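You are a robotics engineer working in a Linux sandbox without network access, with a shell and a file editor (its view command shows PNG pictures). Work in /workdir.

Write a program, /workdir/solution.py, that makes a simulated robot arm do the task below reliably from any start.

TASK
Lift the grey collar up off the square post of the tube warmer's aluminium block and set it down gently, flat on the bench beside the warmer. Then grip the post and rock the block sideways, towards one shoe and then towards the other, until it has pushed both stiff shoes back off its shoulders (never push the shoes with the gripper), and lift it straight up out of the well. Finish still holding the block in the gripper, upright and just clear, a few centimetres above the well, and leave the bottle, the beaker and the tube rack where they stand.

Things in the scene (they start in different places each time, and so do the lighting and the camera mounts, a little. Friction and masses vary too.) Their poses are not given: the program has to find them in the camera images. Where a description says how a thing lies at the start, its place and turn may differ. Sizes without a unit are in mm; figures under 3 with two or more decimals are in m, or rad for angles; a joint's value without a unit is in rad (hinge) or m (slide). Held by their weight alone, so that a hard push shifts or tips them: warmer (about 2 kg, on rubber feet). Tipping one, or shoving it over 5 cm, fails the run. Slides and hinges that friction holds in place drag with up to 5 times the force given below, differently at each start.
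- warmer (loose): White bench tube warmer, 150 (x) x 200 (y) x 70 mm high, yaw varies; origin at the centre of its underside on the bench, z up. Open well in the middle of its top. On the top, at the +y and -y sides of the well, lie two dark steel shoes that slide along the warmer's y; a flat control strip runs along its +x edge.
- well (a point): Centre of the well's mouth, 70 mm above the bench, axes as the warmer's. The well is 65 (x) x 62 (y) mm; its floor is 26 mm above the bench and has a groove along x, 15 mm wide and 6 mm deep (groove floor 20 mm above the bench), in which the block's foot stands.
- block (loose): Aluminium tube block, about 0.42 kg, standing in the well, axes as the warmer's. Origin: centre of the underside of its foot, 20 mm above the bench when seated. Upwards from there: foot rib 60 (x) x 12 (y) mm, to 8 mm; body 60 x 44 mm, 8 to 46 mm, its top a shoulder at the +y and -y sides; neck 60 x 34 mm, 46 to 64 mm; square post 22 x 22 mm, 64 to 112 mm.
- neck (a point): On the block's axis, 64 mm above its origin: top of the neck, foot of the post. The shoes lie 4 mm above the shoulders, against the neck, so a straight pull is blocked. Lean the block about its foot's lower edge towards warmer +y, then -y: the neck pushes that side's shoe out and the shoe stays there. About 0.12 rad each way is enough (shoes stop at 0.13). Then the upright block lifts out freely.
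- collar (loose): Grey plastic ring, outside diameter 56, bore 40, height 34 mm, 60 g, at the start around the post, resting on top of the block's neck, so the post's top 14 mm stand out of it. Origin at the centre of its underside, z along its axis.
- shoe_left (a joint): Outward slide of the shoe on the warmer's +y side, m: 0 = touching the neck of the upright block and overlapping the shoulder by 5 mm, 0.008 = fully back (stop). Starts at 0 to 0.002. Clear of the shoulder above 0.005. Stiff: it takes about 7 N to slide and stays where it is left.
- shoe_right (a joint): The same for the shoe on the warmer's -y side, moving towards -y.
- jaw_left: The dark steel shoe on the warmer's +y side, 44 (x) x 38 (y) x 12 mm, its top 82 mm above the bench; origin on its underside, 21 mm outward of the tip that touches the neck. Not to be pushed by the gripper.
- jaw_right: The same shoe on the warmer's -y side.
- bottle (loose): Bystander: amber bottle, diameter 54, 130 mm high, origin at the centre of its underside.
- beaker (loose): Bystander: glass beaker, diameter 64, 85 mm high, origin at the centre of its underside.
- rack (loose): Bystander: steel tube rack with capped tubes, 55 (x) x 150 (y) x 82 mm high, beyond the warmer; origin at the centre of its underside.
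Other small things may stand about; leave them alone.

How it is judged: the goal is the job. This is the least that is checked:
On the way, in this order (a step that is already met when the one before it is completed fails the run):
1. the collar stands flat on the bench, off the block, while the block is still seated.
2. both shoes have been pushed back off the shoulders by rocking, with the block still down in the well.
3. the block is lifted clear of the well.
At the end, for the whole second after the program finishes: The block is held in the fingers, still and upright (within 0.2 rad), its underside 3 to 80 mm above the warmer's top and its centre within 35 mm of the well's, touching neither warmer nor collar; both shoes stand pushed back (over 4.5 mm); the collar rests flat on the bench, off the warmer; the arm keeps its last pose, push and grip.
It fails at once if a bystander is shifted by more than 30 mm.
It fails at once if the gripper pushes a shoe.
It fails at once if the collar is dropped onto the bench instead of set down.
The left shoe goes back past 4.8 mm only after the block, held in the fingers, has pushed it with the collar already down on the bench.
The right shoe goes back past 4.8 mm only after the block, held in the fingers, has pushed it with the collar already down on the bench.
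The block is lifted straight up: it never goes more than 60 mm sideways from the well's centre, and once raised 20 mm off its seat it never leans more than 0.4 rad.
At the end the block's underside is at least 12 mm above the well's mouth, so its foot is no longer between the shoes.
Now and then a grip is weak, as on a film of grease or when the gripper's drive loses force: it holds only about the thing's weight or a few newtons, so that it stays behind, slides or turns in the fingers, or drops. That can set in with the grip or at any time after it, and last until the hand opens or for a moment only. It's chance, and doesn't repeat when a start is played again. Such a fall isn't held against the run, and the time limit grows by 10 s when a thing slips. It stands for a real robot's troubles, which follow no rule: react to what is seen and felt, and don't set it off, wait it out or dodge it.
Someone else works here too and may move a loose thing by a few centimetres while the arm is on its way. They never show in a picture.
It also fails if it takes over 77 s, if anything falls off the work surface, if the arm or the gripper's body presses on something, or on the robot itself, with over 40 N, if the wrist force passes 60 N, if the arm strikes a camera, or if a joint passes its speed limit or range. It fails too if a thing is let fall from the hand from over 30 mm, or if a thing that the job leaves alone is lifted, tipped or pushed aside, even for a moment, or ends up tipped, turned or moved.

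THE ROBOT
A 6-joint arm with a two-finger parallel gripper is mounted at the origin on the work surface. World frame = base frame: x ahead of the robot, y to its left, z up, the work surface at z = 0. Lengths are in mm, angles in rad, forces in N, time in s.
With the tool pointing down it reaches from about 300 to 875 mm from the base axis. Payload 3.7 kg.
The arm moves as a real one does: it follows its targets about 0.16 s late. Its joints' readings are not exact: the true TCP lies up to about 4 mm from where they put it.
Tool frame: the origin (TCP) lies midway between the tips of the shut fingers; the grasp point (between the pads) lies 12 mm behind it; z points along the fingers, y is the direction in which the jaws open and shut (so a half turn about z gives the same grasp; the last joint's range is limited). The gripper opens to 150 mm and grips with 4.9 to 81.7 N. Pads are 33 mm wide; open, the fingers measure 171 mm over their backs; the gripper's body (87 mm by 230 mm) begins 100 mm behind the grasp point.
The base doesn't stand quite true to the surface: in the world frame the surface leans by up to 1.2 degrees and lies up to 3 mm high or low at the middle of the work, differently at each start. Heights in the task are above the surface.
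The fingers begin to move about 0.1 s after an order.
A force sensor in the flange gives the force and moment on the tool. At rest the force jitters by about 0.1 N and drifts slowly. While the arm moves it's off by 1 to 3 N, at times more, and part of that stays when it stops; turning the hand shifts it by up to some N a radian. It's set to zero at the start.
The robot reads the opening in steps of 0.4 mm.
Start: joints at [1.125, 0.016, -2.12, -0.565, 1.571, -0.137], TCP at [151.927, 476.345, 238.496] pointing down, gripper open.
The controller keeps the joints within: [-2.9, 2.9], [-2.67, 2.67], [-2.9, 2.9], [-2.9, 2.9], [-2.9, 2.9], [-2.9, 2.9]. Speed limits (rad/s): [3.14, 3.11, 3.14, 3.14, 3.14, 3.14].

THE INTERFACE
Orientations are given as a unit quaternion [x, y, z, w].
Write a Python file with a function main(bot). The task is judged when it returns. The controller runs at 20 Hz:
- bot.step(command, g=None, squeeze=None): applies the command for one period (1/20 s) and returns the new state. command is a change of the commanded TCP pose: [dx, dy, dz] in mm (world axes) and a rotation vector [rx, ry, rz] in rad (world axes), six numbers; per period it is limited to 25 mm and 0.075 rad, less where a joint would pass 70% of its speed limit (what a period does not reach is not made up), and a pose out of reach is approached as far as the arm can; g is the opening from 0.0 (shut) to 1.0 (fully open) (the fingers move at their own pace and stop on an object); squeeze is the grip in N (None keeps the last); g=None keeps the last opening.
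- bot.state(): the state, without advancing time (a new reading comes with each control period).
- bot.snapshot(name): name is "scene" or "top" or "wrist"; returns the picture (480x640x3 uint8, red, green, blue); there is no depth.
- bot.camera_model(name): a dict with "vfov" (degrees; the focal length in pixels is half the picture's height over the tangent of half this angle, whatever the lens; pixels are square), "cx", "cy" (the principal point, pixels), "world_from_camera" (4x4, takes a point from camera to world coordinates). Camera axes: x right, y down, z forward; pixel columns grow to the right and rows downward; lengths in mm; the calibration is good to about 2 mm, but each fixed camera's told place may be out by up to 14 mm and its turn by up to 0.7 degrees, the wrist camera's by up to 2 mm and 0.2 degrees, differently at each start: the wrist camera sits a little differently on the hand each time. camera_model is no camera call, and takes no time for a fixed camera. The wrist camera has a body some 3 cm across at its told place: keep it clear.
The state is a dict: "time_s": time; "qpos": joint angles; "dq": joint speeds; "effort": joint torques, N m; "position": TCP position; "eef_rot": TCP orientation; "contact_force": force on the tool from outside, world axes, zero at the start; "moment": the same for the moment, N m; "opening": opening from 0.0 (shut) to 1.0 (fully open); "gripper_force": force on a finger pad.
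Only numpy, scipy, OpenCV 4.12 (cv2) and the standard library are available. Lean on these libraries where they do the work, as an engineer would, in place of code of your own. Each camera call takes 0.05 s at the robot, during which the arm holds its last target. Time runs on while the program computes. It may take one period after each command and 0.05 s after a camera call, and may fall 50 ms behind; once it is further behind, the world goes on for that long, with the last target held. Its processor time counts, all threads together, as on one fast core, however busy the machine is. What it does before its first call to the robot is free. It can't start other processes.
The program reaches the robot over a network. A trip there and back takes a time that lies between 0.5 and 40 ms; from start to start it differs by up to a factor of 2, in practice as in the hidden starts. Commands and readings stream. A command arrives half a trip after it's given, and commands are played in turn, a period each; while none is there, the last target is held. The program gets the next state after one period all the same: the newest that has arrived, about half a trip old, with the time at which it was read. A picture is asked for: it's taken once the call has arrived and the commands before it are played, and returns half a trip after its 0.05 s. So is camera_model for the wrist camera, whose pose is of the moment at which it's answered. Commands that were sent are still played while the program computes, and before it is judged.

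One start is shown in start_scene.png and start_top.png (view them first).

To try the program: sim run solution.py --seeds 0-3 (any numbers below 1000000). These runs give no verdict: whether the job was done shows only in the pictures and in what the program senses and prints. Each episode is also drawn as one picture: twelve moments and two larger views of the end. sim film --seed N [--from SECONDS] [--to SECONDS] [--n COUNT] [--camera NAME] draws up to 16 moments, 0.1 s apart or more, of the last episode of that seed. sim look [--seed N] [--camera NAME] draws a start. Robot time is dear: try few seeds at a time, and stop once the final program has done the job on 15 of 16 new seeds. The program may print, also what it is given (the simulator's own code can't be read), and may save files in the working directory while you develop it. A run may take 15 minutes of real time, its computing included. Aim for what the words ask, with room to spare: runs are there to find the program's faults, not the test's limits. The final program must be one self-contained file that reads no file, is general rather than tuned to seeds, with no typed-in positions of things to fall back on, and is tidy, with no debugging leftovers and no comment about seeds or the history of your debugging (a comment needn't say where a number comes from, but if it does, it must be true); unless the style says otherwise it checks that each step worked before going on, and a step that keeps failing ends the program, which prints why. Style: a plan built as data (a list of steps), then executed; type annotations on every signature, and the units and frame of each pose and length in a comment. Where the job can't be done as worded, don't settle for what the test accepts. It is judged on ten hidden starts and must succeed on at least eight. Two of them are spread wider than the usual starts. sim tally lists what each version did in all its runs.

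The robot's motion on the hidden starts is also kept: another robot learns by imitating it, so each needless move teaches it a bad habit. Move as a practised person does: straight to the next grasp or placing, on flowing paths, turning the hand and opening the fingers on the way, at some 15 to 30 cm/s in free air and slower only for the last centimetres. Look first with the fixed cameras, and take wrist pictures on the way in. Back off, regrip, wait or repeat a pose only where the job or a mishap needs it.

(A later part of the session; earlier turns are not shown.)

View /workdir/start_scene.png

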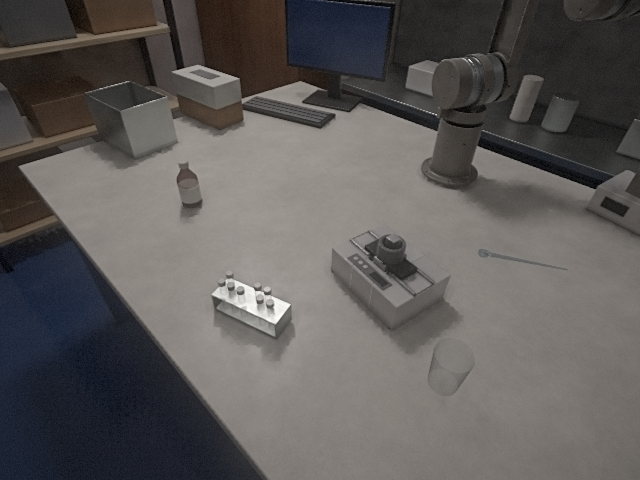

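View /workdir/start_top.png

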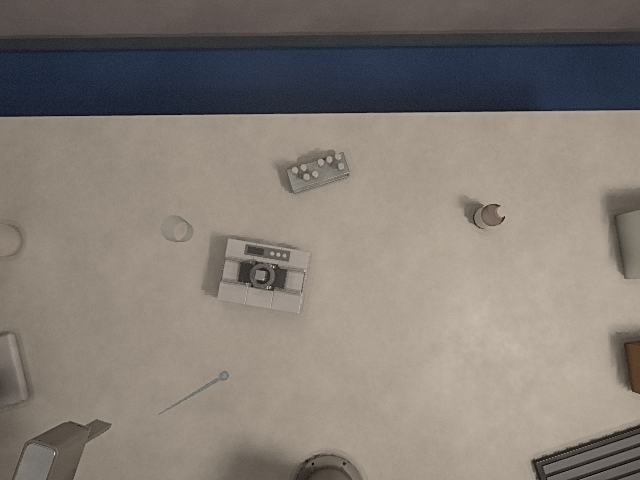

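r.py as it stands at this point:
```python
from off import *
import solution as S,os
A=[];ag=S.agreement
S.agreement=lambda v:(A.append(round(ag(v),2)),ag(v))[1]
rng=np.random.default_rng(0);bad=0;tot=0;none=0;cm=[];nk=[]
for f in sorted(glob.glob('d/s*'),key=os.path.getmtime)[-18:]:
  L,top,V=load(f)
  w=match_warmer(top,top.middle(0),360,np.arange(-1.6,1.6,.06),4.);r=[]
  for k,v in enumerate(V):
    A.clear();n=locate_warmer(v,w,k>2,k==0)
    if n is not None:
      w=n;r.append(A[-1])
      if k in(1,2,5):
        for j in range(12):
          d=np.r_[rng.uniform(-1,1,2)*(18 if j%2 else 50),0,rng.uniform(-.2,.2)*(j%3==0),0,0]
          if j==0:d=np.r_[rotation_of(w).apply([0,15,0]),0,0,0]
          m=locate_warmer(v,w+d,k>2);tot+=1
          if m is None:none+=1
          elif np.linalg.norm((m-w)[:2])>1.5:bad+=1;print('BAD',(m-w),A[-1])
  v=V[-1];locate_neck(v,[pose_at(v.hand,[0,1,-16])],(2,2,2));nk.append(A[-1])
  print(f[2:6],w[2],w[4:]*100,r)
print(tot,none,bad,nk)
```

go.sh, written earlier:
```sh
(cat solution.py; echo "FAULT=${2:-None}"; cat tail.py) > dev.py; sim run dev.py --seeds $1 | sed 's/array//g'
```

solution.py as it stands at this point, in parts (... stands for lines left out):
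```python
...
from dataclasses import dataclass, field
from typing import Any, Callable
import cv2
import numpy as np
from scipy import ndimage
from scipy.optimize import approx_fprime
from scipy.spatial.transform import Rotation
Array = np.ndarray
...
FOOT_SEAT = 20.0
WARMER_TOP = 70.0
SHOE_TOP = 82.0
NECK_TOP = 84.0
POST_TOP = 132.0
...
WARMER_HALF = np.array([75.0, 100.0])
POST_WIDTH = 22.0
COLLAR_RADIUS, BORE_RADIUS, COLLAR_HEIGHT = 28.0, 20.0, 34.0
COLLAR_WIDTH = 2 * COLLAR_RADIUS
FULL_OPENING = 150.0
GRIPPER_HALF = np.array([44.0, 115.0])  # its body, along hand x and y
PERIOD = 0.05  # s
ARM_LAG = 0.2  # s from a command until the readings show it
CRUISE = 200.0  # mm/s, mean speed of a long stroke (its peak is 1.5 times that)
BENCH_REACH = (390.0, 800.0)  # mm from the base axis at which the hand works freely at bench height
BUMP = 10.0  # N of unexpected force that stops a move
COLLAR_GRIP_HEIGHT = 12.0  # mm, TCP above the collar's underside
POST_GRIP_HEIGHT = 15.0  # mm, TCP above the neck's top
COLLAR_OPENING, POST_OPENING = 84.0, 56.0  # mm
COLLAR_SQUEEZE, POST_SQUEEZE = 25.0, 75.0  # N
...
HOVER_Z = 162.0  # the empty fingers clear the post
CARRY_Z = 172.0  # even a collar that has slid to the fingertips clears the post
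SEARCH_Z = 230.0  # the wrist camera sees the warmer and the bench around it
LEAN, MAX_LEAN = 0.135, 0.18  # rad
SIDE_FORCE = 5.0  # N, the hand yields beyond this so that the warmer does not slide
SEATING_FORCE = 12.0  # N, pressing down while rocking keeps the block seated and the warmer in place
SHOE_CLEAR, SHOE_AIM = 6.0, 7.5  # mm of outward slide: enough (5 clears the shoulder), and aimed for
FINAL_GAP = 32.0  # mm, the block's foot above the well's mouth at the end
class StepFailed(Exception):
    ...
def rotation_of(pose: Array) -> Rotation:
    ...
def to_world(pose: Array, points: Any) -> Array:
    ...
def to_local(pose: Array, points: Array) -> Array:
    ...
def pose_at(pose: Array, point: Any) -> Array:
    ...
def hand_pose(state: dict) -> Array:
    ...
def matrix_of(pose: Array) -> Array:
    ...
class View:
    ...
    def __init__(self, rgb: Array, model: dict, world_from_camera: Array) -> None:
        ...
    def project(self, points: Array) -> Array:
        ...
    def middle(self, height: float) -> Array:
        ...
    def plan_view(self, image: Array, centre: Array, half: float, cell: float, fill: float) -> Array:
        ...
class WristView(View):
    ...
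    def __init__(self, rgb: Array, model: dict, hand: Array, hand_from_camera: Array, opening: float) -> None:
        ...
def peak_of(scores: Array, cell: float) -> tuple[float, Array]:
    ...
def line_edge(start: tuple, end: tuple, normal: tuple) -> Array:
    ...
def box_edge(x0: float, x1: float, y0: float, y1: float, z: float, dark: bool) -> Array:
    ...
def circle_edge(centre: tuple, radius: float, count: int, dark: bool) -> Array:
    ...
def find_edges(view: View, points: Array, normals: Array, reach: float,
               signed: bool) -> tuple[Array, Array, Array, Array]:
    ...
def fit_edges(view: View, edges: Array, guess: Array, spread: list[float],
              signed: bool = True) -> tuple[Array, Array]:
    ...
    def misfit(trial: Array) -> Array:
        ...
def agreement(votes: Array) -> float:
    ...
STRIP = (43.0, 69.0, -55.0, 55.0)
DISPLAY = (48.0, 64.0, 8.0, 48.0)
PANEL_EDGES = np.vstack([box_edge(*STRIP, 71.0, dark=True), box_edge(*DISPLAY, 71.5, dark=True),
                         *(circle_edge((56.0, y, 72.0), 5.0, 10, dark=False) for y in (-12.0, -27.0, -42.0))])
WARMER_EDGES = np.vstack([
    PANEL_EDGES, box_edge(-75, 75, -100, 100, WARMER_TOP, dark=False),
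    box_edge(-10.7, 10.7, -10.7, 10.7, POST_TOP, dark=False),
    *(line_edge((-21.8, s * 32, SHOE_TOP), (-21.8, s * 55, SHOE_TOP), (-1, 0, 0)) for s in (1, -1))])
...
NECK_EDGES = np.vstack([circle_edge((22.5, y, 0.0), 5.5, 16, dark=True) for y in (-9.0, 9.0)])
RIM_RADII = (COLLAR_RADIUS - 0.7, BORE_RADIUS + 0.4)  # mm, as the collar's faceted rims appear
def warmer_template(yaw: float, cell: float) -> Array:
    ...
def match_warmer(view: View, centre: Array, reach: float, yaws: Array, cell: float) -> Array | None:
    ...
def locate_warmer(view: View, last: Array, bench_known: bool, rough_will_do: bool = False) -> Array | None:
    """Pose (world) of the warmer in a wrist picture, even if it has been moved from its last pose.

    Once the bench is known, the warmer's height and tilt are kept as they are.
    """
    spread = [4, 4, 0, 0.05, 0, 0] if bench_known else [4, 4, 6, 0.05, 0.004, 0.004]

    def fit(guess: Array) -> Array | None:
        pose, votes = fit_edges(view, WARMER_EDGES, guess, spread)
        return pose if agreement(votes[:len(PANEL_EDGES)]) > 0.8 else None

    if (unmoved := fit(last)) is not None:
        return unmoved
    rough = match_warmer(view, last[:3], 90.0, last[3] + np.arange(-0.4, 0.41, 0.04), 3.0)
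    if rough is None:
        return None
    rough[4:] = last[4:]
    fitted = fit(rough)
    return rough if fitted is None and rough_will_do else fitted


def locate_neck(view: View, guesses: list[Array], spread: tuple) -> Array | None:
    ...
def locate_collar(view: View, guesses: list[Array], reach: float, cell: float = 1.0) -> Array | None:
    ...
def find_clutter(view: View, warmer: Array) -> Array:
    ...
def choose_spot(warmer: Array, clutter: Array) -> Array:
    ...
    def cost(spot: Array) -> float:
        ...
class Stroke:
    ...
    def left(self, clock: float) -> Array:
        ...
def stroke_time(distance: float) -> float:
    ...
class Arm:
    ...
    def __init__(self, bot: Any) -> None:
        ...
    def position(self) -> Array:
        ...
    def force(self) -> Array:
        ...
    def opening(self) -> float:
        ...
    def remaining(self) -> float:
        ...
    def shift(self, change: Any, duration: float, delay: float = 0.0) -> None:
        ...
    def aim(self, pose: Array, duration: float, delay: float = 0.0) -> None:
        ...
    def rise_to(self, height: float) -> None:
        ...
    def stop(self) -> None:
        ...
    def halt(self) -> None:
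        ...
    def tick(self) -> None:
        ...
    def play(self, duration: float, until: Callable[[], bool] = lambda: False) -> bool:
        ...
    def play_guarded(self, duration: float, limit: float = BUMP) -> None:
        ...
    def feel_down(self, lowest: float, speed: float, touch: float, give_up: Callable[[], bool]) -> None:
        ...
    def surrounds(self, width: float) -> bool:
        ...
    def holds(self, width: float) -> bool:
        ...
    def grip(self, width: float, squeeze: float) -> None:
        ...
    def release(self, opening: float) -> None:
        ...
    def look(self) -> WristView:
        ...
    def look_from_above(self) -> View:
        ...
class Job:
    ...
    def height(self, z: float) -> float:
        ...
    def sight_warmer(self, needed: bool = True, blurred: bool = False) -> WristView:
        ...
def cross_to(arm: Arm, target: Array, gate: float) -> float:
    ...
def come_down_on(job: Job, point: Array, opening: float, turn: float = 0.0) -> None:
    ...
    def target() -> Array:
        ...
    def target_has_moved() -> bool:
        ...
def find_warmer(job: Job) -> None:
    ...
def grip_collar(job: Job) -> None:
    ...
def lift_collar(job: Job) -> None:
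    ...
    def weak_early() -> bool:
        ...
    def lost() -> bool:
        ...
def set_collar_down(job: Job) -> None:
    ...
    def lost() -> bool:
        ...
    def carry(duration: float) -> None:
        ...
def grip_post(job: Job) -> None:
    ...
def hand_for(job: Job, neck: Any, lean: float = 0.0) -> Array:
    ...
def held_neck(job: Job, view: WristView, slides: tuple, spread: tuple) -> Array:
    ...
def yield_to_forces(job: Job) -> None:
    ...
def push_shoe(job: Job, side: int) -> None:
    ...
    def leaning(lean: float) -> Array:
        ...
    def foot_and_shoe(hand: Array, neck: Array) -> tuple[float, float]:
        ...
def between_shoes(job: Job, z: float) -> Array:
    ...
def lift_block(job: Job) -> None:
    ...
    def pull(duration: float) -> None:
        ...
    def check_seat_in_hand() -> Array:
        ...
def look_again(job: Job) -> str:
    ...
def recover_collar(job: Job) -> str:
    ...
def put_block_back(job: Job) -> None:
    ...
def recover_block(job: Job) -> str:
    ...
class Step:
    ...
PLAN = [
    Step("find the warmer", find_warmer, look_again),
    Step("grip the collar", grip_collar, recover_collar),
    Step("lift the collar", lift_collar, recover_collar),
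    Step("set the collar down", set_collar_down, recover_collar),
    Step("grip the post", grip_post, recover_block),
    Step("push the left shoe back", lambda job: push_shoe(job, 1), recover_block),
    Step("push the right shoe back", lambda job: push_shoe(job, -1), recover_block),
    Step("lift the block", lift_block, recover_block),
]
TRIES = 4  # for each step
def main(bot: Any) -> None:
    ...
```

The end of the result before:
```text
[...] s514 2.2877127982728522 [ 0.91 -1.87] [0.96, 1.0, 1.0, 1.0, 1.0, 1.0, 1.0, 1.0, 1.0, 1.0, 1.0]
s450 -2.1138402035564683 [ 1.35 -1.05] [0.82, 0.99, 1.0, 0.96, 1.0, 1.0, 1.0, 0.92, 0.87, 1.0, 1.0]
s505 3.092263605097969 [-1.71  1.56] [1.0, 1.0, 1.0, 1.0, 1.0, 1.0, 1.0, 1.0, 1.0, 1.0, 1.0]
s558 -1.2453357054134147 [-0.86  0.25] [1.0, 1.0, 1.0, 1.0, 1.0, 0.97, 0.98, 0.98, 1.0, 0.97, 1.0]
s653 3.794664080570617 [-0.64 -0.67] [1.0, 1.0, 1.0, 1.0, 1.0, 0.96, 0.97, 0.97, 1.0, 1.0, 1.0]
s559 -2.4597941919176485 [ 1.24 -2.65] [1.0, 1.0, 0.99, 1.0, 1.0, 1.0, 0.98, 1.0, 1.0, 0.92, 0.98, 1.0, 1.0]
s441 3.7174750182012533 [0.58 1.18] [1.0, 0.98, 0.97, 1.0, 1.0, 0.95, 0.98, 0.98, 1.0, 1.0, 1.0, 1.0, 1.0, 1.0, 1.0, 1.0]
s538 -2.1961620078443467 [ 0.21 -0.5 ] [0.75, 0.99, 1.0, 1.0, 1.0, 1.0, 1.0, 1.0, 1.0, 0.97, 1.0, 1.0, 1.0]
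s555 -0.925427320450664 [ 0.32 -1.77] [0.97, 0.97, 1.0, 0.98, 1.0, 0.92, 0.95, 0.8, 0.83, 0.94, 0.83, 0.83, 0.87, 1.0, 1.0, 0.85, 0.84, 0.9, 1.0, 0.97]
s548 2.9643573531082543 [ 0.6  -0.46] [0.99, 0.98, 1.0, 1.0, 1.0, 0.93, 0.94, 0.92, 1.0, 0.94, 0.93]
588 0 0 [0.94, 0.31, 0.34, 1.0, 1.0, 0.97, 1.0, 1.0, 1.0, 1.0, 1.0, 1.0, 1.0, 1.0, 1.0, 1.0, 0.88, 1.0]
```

```bash
cd /workdir; sed -i 's/(PANEL_EDGES)\]) > 0.8/(PANEL_EDGES)]) > 0.72/' solution.py; python3 r.py | grep -v '^s'; python3 -m pyflakes solution.py 2>&1 | head; awk 'length>120' solution.py; sed -n '/the job$/,$p' solution.py
```

```text
588 0 0 [0.94, 0.31, 0.34, 1.0, 1.0, 0.97, 1.0, 1.0, 1.0, 1.0, 1.0, 1.0, 1.0, 1.0, 1.0, 1.0, 0.88, 1.0]
            if shoe > 1.0 or lost_travel:  # the shoe pushes the foot across its groove: lean further to make up for that
# ---------------------------------------------------------------- the job

@dataclass
class Job:
    """The arm, and what is known of the scene so far."""
    arm: Arm
    warmer: Array = field(init=False)  # pose, world
    clutter: Array = field(init=False)  # outline points of the other things, world, mm
    bench_known: bool = False  # whether the bench's height and tilt have been measured
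    # Centre of the collar's underside where it last rested, and of the neck's top: warmer frame, mm.
    collar: Array = field(default_factory=lambda: np.array([0.0, 0.0, NECK_TOP]))
    neck: Array = field(default_factory=lambda: np.array([0.0, 0.0, NECK_TOP]))
    hang: float = COLLAR_GRIP_HEIGHT  # the gripped collar's underside below the TCP, mm
    # Centre of the neck's top as gripped, hand frame, mm.
    neck_in_hand: Array = field(default_factory=lambda: np.array([0.0, 0.0, -POST_GRIP_HEIGHT]))
    grip_z: float = field(init=False)  # TCP height at which the post was gripped, world, mm
    free_force: Array = field(init=False)  # the force read just before gripping the post, world, N
    shoes: dict[int, float] = field(default_factory=lambda: {1: 0.0, -1: 0.0})  # least slide by side, mm

    def height(self, z: float) -> float:
        """World height (mm) of a height in the warmer frame."""
        return self.warmer[2] + z

    def sight_warmer(self, needed: bool = True, blurred: bool = False) -> WristView:
        """Take a wrist picture and update the warmer's pose from it."""
        view = self.arm.look()
        pose = locate_warmer(view, self.warmer, self.bench_known, rough_will_do=blurred)
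        if pose is not None:
            self.warmer = pose
        elif needed:
            self.arm.stop()
            raise StepFailed("the warmer is not in the wrist picture")
        return view


def cross_to(arm: Arm, target: Array, gate: float) -> float:
    """Start a path across and down to a pose (world) that stays above a height (world, mm) until over it.

    Returns the seconds until it is over the target.
    """
    change = target - arm.goal
    across = max(stroke_time(np.linalg.norm(change[:2])), abs(change[3]) / 0.7)
    down = stroke_time(change[2]) * 1.3
    above_gate = np.clip((arm.goal[2] - gate) / max(-change[2], 1.0), 0, 1)
    overlap = down * (0.5 - np.sin(np.arcsin(1 - 2 * above_gate) / 3))  # the stroke's profile, inverted
    arm.shift(change * [1, 1, 0, 1, 1, 1], across)
    arm.shift([0, 0, change[2]], down, max(across - overlap, 0.0))
    return across


def come_down_on(job: Job, point: Array, opening: float, turn: float = 0.0) -> None:
    """Bring the open fingers to a point (warmer frame, mm), following the warmer in pictures on the way.

    The jaws end up along the warmer's y, or turned from it by turn rad.
    """
    arm = job.arm

    def target() -> Array:
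        return pose_at(job.warmer, point) + [0, 0, 0, turn, 0, 0]

    def target_has_moved() -> bool:
        job.sight_warmer()
        if np.linalg.norm((target() - arm.goal)[:2]) > 7.0:
            arm.stop()
            return True
        arm.aim(target(), 0.3)
        return False

    if np.linalg.norm((target() - arm.goal)[:2]) < 8.0 and arm.goal[2] < target()[2] + 60.0:
        # A regrip: the fingers are already to either side of the thing, or just above it.
        arm.jaws = (opening, arm.jaws[1])
        arm.aim(target(), 0.3 + np.linalg.norm((target() - arm.goal)[:3]) / 50.0)
        arm.play_guarded(arm.remaining + PERIOD)
        return
    for _ in range(3):
        arm.rise_to(job.height(HOVER_Z))
        far = np.linalg.norm((target() - arm.goal)[:2]) > 100.0
        arm.play(arm.remaining, lambda: arm.command[2] > job.height(SHOE_TOP if far else HOVER_Z - 10))
        arm.jaws = (opening, arm.jaws[1])
        across = cross_to(arm, target(), job.height(HOVER_Z - 5))
        if across > 1.5:
            arm.play(across - 0.55)
            job.sight_warmer(needed=False, blurred=True)
            arm.aim(target(), 0.5)
            across = 0.45
        arm.play(across)
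        if target_has_moved():
            continue
        arm.play_guarded(arm.remaining - 0.2)
        if not target_has_moved():
            job.bench_known = True
            arm.play_guarded(0.2)
            return
    raise StepFailed("the warmer keeps moving")


def find_warmer(job: Job) -> None:
    """Find the warmer, and what stands around it, with the top camera."""
    view = job.arm.look_from_above()
    warmer = match_warmer(view, view.middle(0.0), 360.0, np.arange(-1.6, 1.6, 0.06), 4.0)
    if warmer is None:
        raise StepFailed("the warmer is not in the top picture")
    job.warmer, job.clutter = warmer, find_clutter(view, warmer)


def grip_collar(job: Job) -> None:
    """Grip the collar where it rests, the fingers above the shoes and to either side of the post."""
    x, y, z = job.collar
    beside_post = abs(y) > max(abs(x), BORE_RADIUS)
    come_down_on(job, np.array([x, y, max(z, SHOE_TOP - 3) + COLLAR_GRIP_HEIGHT]), COLLAR_OPENING,
                 np.copysign(np.pi / 2, -job.warmer[3]) if beside_post else 0.0)
    job.arm.grip(COLLAR_WIDTH, COLLAR_SQUEEZE)


def lift_collar(job: Job) -> None:
    """Lift the collar straight up; if the grip weakens while the post still guides it, put it back."""
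    arm = job.arm
    start = arm.goal.copy()
    job.hang = to_local(job.warmer, arm.position)[2] - job.collar[2]

    def weak_early() -> bool:
        return not arm.holds(COLLAR_WIDTH) and arm.command[2] - start[2] < POST_TOP - NECK_TOP - 3.0

    def lost() -> bool:
        return not arm.surrounds(COLLAR_WIDTH)

    arm.rise_to(job.height(CARRY_Z))
    if arm.play(arm.remaining * 0.8, lambda: weak_early() or lost()):
        arm.stop()
        if not arm.play(ARM_LAG, lost):
            arm.feel_down(start[2] + 3.0, 30.0, 3.0, lost)
        raise StepFailed("the grip on the collar gave way")


def set_collar_down(job: Job) -> None:
    """Carry the collar to a free spot, feel for the bench, let go, and see it stand on the way up."""
    arm = job.arm
    spot = choose_spot(job.warmer, job.clutter)

    def lost() -> bool:
        return not arm.surrounds(COLLAR_WIDTH)

    def carry(duration: float) -> None:
        before = arm.force[2]
        if arm.play(duration, lambda: lost() or arm.force[2] - before > BUMP) and not lost():
            arm.halt()
            raise StepFailed("the collar met something")
        if lost():
            arm.stop()
            raise StepFailed("the collar slipped out of the fingers")

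    carry(cross_to(arm, pose_at(job.warmer, spot + [0, 0, job.hang + 3.0]), job.height(POST_TOP)))
    view = arm.look()
    top_in_hand = COLLAR_HEIGHT - job.hang
    top = locate_collar(view, [to_world(view.hand, [0, 0, top_in_hand - s]) for s in (0, 7, 14, 21)], 10.0)
    slid = 15.0 if top is None else top_in_hand - to_local(view.hand, top)[2]  # mm; unseen, allow for a slide
    if slid > 2.5:
        arm.shift([0, 0, slid], 0.4)
    carry(arm.remaining)
    arm.feel_down(to_world(job.warmer, spot)[2] + 4.0, 10.0, 3.0, lost)
    arm.release(COLLAR_OPENING)

    arm.rise_to(job.height(HOVER_Z))
    arm.play(arm.remaining * 0.35)
    top = locate_collar(arm.look(), [to_world(job.warmer, spot + [0, 0, COLLAR_HEIGHT])], 30.0)
    if top is None or abs(to_local(job.warmer, top)[2] - COLLAR_HEIGHT) > 10.0:
        raise StepFailed("the collar is not seen flat on the bench")


def grip_post(job: Job) -> None:
    """Grip the post, and note where the block lies in the hand."""
    arm = job.arm
    come_down_on(job, job.neck + [0, 0, POST_GRIP_HEIGHT], POST_OPENING)
    job.free_force = arm.force
    arm.grip(POST_WIDTH, POST_SQUEEZE)
    view = job.sight_warmer()
    expected = pose_at(job.warmer, job.neck)
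    neck = locate_neck(view, [expected], (3, 3, 0.1))
    neck = expected[:3] if neck is None else neck
    job.neck, job.neck_in_hand = to_local(job.warmer, neck), to_local(view.hand, neck)
    job.grip_z = arm.position[2]


def hand_for(job: Job, neck: Any, lean: float = 0.0) -> Array:
    """Hand pose (world) that puts the neck's top at a point (warmer frame, mm), leaning towards +y."""
    pose = pose_at(job.warmer, neck)
    pose[4:] += rotation_of(job.warmer).apply([-lean, 0, 0])[:2]
    return pose_at(pose, -job.neck_in_hand)


def held_neck(job: Job, view: WristView, slides: tuple, spread: tuple) -> Array:
    """Centre of the neck's top (world, mm) if seen slid by one of some mm; else where the grip implies."""
    guesses = [pose_at(view.hand, job.neck_in_hand - [0, 0, slide]) for slide in slides]
    neck = locate_neck(view, guesses, spread)
    return guesses[0][:3] if neck is None else neck


def yield_to_forces(job: Job) -> None:
    """Play one period of rocking, pressing the block on its seat and giving way to sideways force."""
    arm = job.arm
    axes = rotation_of(job.warmer)
    _, sideways, up = axes.inv().apply(arm.force - job.free_force)
    if not arm.holds(POST_WIDTH) or arm.position[2] < job.grip_z - 2.5:
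        arm.halt()
        raise StepFailed("the grip on the post gave way")
    if np.hypot(sideways, up) > 3.5 * BUMP:
        arm.halt()
        raise StepFailed("the block jams")
    excess = sideways - np.clip(sideways, -SIDE_FORCE, SIDE_FORCE)
    sink = max(0.012 * (up - SEATING_FORCE), job.grip_z - 5.0 - arm.goal[2])  # mm
    arm.shift(axes.apply([0, 0.03 * excess, sink]), PERIOD)
    arm.tick()


def push_shoe(job: Job, side: int) -> None:
    """Lean the block about its foot until the neck has pushed back the shoe on a side (+1 or -1 along y)."""
    arm = job.arm
    lever = SHOE_TOP - FOOT_SEAT  # mm from the foot to where the neck meets the shoe
    axis = np.array([0, 0, NECK_TOP - FOOT_SEAT])  # mm from the foot to the neck's top

    def leaning(lean: float) -> Array:
        return hand_for(job, [job.neck[0], side * axis[2] * np.sin(lean), NECK_TOP], side * lean)

    def foot_and_shoe(hand: Array, neck: Array) -> tuple[float, float]:
        """Outward offsets (warmer frame, mm) of the block's axis at its foot and at the shoe."""
        foot = neck - rotation_of(hand).apply(axis)
        foot_y, neck_y = side * to_local(job.warmer, np.array([foot, neck]))[:, 1]
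        return foot_y, foot_y + (neck_y - foot_y) * lever / axis[2]

    lean, lost_travel = LEAN, 0.0  # rad; mm of the lean that did not reach the shoe in the last picture
    for _ in range(3):
        if job.shoes[side] >= SHOE_CLEAR:
            return
        pose = leaning(lean)
        pose[2] = min(arm.goal[2], pose[2])
        duration = 0.35 + 3.5 * np.linalg.norm((pose - arm.goal)[4:])
        arm.aim(pose, duration)
        for _ in range(round((duration + ARM_LAG) / PERIOD)):
            yield_to_forces(job)
            hand = hand_pose(arm.state)
            foot, shoe = foot_and_shoe(hand, to_world(hand, job.neck_in_hand))
            if shoe > 1.0 or lost_travel:  # the shoe pushes the foot across its groove: lean further to make up for that
                change = 0.25 * (min((SHOE_AIM + lost_travel - foot) / lever, MAX_LEAN) - lean)
                arm.shift(leaning(lean + change) - leaning(lean), PERIOD)
                lean += change
        view = job.sight_warmer()
        seen = foot_and_shoe(view.hand, held_neck(job, view, (0,), (1, 3, 1)))[1]
        lost_travel = foot + lever * lean - seen
        job.shoes[side] = max(job.shoes[side], seen)
    if job.shoes[side] < SHOE_CLEAR:
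        raise StepFailed(f"the shoe went back only {job.shoes[side]:.1f} mm")


def between_shoes(job: Job, z: float) -> Array:
    """The point (warmer frame, mm) at a height that gives the block the most room between the shoes."""
    return np.array([0.0, np.clip((job.shoes[1] - job.shoes[-1]) / 2, -0.5, 0.5), z])


def lift_block(job: Job) -> None:
    """Stand the block upright, lift it straight up, and see that it stays put in the fingers."""
    arm = job.arm

    def pull(duration: float) -> None:
        if arm.play(duration, lambda: not arm.holds(POST_WIDTH) or job.free_force[2] - arm.force[2] > 1.5 * BUMP):
            if arm.holds(POST_WIDTH):
                arm.halt()
                job.shoes = {1: 0.0, -1: 0.0}
                raise StepFailed("the block caught on a shoe")
            arm.stop()
            raise StepFailed("the grip on the post gave way")

    def check_seat_in_hand() -> Array:
        view = arm.look()
        neck = to_local(view.hand, held_neck(job, view, (0, 10, 20, 30), (0.25, 2, 10)))
        if neck[2] < job.neck_in_hand[2] - 8.0:
            arm.stop()
            raise StepFailed("the block slid in the fingers")
        return neck

    arm.aim(hand_for(job, between_shoes(job, job.neck[2])), 0.6)
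    pull(arm.remaining)
    arm.aim(hand_for(job, between_shoes(job, NECK_TOP - FOOT_SEAT + WARMER_TOP + FINAL_GAP)), 1.2)
    pull(0.55)
    check_seat_in_hand()
    pull(arm.remaining + ARM_LAG / 2)
    job.neck_in_hand = check_seat_in_hand()
    pull(0.2)
    view = arm.look()
    creep = job.neck_in_hand[2] - to_local(view.hand, held_neck(job, view, (0, 10, 20), (0.05, 2, 10)))[2]
    if creep > 1.0 or not arm.holds(POST_WIDTH):
        raise StepFailed("the block is sliding in the fingers")


# ---------------------------------------------------------------- mishaps

def look_again(job: Job) -> str:
    """Let a moment pass before the next top picture."""
    job.arm.play(ARM_LAG)
    return "find the warmer"


def recover_collar(job: Job) -> str:
    """Find where the collar has ended up, and name the step that follows from that."""
    arm = job.arm
    if arm.surrounds(COLLAR_WIDTH):
        resting = job.collar + [0, 0, job.hang]
        if np.linalg.norm(to_local(job.warmer, arm.position) - resting) < 10.0:
            arm.release(COLLAR_OPENING)
            return "grip the collar"
        if to_local(job.warmer, arm.position)[2] > COLLAR_HEIGHT + 3.0:
            arm.rise_to(job.height(CARRY_Z))
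            arm.play(arm.remaining + ARM_LAG)
            job.sight_warmer(needed=False)
            return "set the collar down"
    arm.release(COLLAR_OPENING)
    arm.rise_to(job.height(SEARCH_Z))
    arm.play(arm.remaining * 0.7)
    arm.jaws = (FULL_OPENING, arm.jaws[1])
    arm.play(arm.remaining + ARM_LAG)
    here = arm.goal.copy()
    rests = (0.0, WARMER_TOP, (WARMER_TOP + NECK_TOP) / 2, NECK_TOP, POST_TOP)  # mm, warmer frame
    for viewpoint in (here, pose_at(here, [-100, 0, 0]), pose_at(job.warmer, [0, 0, SEARCH_Z])):
        viewpoint[:2] *= max(1.0, BENCH_REACH[0] / np.linalg.norm(viewpoint[:2]))
        if (distance := np.linalg.norm((viewpoint - arm.goal)[:3])) > 1.0:
            arm.aim(viewpoint, stroke_time(distance))
            arm.play(arm.remaining + ARM_LAG)
        view = job.sight_warmer(needed=False)
        top = locate_collar(view, [view.middle(job.height(z + COLLAR_HEIGHT)) for z in rests], 190.0, 1.5)
        if top is None:
            continue
        job.collar = to_local(job.warmer, top) - [0, 0, COLLAR_HEIGHT]
        if job.collar[2] < WARMER_TOP / 2:
            return "grip the post"
        if np.linalg.norm(job.collar[:2]) < BORE_RADIUS / 2 and job.collar[2] < NECK_TOP + 10:
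            job.collar = np.array([0.0, 0.0, NECK_TOP])
        return "grip the collar"
    raise StepFailed("the collar is not to be seen upright anywhere near")


def put_block_back(job: Job) -> None:
    """Lower the block that is still between the fingers into the well, past the shoes."""
    arm = job.arm
    for nudge in (0.0, 0.0, 1.2, -1.2, 0.0):  # mm along the warmer's y
        view = job.sight_warmer(needed=False)
        neck = held_neck(job, view, (0, 10, 20, 30), (1, 2, 10))
        height = to_local(job.warmer, neck)[2]
        if not arm.surrounds(POST_WIDTH) or height < NECK_TOP + 9.0:
            return
        job.neck_in_hand = to_local(view.hand, neck)
        centred = hand_for(job, between_shoes(job, height) + [0, nudge, 0])
        arm.shift((centred - arm.goal) * [1, 1, 0, 1, 1, 1], 0.3)
        arm.feel_down(hand_for(job, between_shoes(job, NECK_TOP))[2], 25.0, 8.0,
                      lambda: not arm.surrounds(POST_WIDTH))
    raise StepFailed("the block does not go back into the well")


def recover_block(job: Job) -> str:
    """Put the block back if it is still held, let go, and see how it stands."""
    arm = job.arm
    put_block_back(job)
    arm.release(POST_OPENING)
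    arm.play(ARM_LAG)
    view = job.sight_warmer()
    # It stands in the groove, or on the well's floor against a shoe, or on the shoes.
    stands = [(0, 0, 0), (0, -6, 5), (0, 6, 5), (0, -3, 54), (0, 3, 54)]  # mm off its seat, warmer frame
    neck = locate_neck(view, [pose_at(job.warmer, np.add(s, [0, 0, NECK_TOP])) for s in stands], (2, 3, 2))
    if neck is None:
        raise StepFailed("the block is not seen standing")
    job.neck = to_local(job.warmer, neck)
    if job.neck[2] < NECK_TOP + 3.0:
        job.neck[2] = NECK_TOP
    return "grip the post"


# ---------------------------------------------------------------- the plan

@dataclass(frozen=True)
class Step:
    """An action that checks its own result, and the recovery that names the step to go on from."""
    name: str
    action: Callable[[Job], None]
    recover: Callable[[Job], str]


PLAN = [
    Step("find the warmer", find_warmer, look_again),
    Step("grip the collar", grip_collar, recover_collar),
    Step("lift the collar", lift_collar, recover_collar),
    Step("set the collar down", set_collar_down, recover_collar),
    Step("grip the post", grip_post, recover_block),
    Step("push the left shoe back", lambda job: push_shoe(job, 1), recover_block),
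    Step("push the right shoe back", lambda job: push_shoe(job, -1), recover_block),
    Step("lift the block", lift_block, recover_block),
]
TRIES = 4  # for each step


def main(bot: Any) -> None:
    """Carry out the plan; a step that keeps failing ends the program."""
    job = Job(Arm(bot))
    names = [step.name for step in PLAN]
    failures = dict.fromkeys(names, 0)
    index = 0
    while index < len(PLAN):
        step = PLAN[index]
        try:
            step.action(job)
            index += 1
        except StepFailed as failure:
            print(f"Could not {step.name}: {failure}.")
            failures[step.name] += 1
            try:
                if failures[step.name] == TRIES:
                    raise StepFailed(f"that was try {TRIES}")
                index = names.index(step.recover(job))
            except StepFailed as dead_end:
                print(f"Giving up: {dead_end}.")
                return
    print("Done: the collar is on the bench and the block is held above the well.")
```

```bash
cd /workdir; python3 - <<'E'
exec(open('ed.py').read())
rep("            if shoe > 1.0 or lost_travel:  # the shoe pushes the foot across its groove: lean further to make up for that\n","            if shoe > 1.0 or attempt > 0:\n                # The shoe pushes the foot across its groove: lean further to make up for that.\n")
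rep("    for _ in range(3):\n        if job.shoes","    for attempt in range(3):\n        if job.shoes")
rep("np.arange(-0.4, 0.41, 0.04), 3.0)","np.arange(-0.4, 0.41, 0.05), 4.0)")
rep("# least slide by side, mm","# slide so far, by side, mm")
rep("    while not","    while not") if 0 else 0
save()
E
python3 r.py | grep -v '^s'; (sh go.sh 29 "('set the collar down',0.2,.3,'open',2)"; sh go.sh 31 "('set the collar down',0.06,.3,'open',2)";  sh go.sh 30 "('set the collar down',1.1,.3,'open',2)") | grep -v 'locate_neck ('
```

```text
588 0 0 [0.94, 0.31, 0.34, 1.0, 1.0, 0.97, 1.0, 1.0, 1.0, 1.0, 1.0, 1.0, 1.0, 1.0, 1.0, 1.0, 0.88, 1.0]
seed 29: ran (10.02 s, 0.1 s of it while the program computed)
  peaks (forces smoothed over 0.04 s; joint_speed as a share of its limit): {'wrist_N': 2.27, 'joint_speed': 0.25}
  printed:
     0.00 find the warmer           w [477.2  16.    0. ] [-16.   0.   0.] tcp [-394.6  402.1  237.7] F [0 0 0] [0 0 0] shoes [0. 0.] nih [  0.   0. -15.]
     3.81 grip the collar           w [476.7  18.3   1.5] [-18.6  -1.7   0.2] tcp [ 0.7  0.3 97.7] F [-1.6 -8.1 -2.5] [2.8 1.2 2.1]
     5.11 set the collar down       w [476.7  18.3   1.5] [-18.6  -1.7   0.2] tcp [   0.2 -111.4  169.8] F [-1.2 -1.4  0. ] [0.9 0.7 2. ]
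    Could not set the collar down: the collar slipped out of the fingers.
             locate_collar None
             locate_collar None
             locate_collar None
    Giving up: the collar is not to be seen upright anywhere near.
    END shoes by their ends [2.1, 10.4]
seed 29 drawn, picture: /workdir/pics/film_39_29.png
1 run
seed 31: ran (21.37 s, 0.05 s of it while the program computed)
  peaks (forces smoothed over 0.04 s; joint_speed as a share of its limit): {'wrist_N': 17.26, 'joint_speed': 0.3}
  printed:
     0.00 find the warmer           w [ 647.3 -144.     0. ] [-4.  0.  0.] tcp [-520.   599.5  237.7] F [0 0 0] [0 0 0] shoes [0. 0.] nih [  0.   0. -15.]
     5.01 grip the collar           w [ 635.1 -149.     1.5] [-2.9  1.  -2.2] tcp [ 0.7  0.4 97.7] F [-1.4 -3.9 -2.2] [1.9 0.9 1.5]
     6.16 set the collar down       w [ 635.1 -149.     1.5] [-2.9  1.  -2.2] tcp [-66.9   1.8 173.3] F [-0.9 -1.3 -1.2] [2.4 0.7 1.2]
    Could not set the collar down: the collar slipped out of the fingers.
             locate_warmer None
             locate_collar (([  1.3,  -3. , 122.4]), ([  99. ,   -5.7, -110.2]))
     9.21 grip the collar           w [ 635.2 -149.1    1.5] [-2.7  1.  -2.2] tcp [ 0.7  0.4 97.7] F [-1.7 -1.6 -1.4] [1.  1.2 2.1]
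             locate_collar (([-126.8,    2. ,  169.1]), ([ 1.4, -0.2, 20.1]))
             locate_collar (([-135.2,   -0.3,   32.9]), ([ 1.5, -1.7, -6.7]))
    12.82 set the collar down       w [ 635.2 -149.1    1.5] [-2.7  1.  -2.2] tcp [-136.6    1.6   49.5] F [-3.6 -1.2 -1.1] [ 1.5  1.8 12.7]
    14.97 grip the post             w [ 635.2 -149.1    1.5] [-2.7  1.  -2.2] tcp [  0.6   0.5 100.5] F [-0.8 -1.2 -2.1] [3.  1.2 2.3] shoes [0. 0.] nih [ -0.5  -0.6 -16.5]
    16.07 push the left shoe back   w [ 635.1 -149.     1.5] [-3.   1.  -2.2] tcp [  1.8  10.8 100.6] F [-3.5 -6.6  0. ] [1.1 0.2 8. ] shoes [7.4 0. ] nih [ -0.5  -0.6 -16.5]
    17.72 push the right shoe back  w [ 635.1 -148.9    1.5] [-3.   1.  -2.2] tcp [  2.7  -9.3 100.7] F [-1.5 -0.4 -6.4] [7.8 9.1 4.7] shoes [7.4 7.1] nih [ -0.5  -0.6 -16.5]
    20.02 lift the block            w [ 635.1 -148.9    1.5] [-3.   1.  -2.2] tcp [  0.6   1.3 182.8] F [ -1.   -4.6 -15.2] [3.1 0.9 1.8] shoes [7.4 7.1] nih [ -0.8  -0.4 -18. ]
    Done: the collar is on the bench and the block is held above the well.
    END shoes by their ends [7.4, 7.1]
seed 31 drawn, picture: /workdir/pics/film_40_31.png
1 run
seed 30: ran (16.32 s)
  peaks (forces smoothed over 0.04 s; joint_speed as a share of its limit): {'wrist_N': 37.02, 'joint_speed': 0.38}
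  printed:
     0.00 find the warmer           w [438.4 -46.5   0. ] [8. 0. 0.] tcp [-244.1  543.6  237.8] F [0 0 0] [0 0 0] shoes [0. 0.] nih [  0.   0. -15.]
     4.01 grip the collar           w [448.8 -43.4  -6.2] [ 7.1 -0.3 -2.9] tcp [ 0.6 -0.1 97.5] F [-1.2 -1.4 -2. ] [3.7 2.2 2.7]
             locate_collar (([ -34.6, -169.7,  168.1]), ([-0.1,  1.1, 22.5]))
     6.16 set the collar down       w [448.8 -43.4  -6.2] [ 7.1 -0.3 -2.9] tcp [ -38.6 -174.9   57.4] F [-1.4 -2.2 -1. ] [1.6 1.9 2.7]
    Could not set the collar down: the collar slipped out of the fingers.
             locate_collar (([ -19.3, -131.8,   38. ]), ([  14.6,   48.6, -191.4]))
     9.92 grip the post             w [449.  -41.   -6.2] [ 7.1 -0.3 -2.9] tcp [  0.9  -0.7 100.7] F [-1.6 -2.9 -1.5] [1.6 1.2 5.2] shoes [0. 0.] nih [ -1.2   1.3 -16.7]
    11.02 push the left shoe back   w [449.1 -41.6  -6.2] [ 7.2 -0.3 -2.9] tcp [  2.2   9.5 100.8] F [-3.2 -3.3 -2. ] [1.8 0.7 6.6] shoes [8. 0.] nih [ -1.2   1.3 -16.7]
    12.67 push the right shoe back  w [448.8 -40.5  -6.2] [ 7.  -0.3 -2.9] tcp [  3.4 -12.6 101.3] F [-0.8 -0.1 -0.7] [ 4.1 14.6  5.1] shoes [8.  8.1] nih [ -1.2   1.3 -16.7]
    14.97 lift the block            w [448.8 -40.5  -6.2] [ 7.  -0.3 -2.9] tcp [  1.3  -0.9 183. ] F [  0.   -9.1 -20.3] [2.1 0.3 0. ] shoes [8.  8.1] nih [ -1.2   1.3 -17. ]
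    Done: the collar is on the bench and the block is held above the well.
    END shoes by their ends [8.6, 8.6]
seed 30 drawn, picture: /workdir/pics/film_41_30.png
1 run
```

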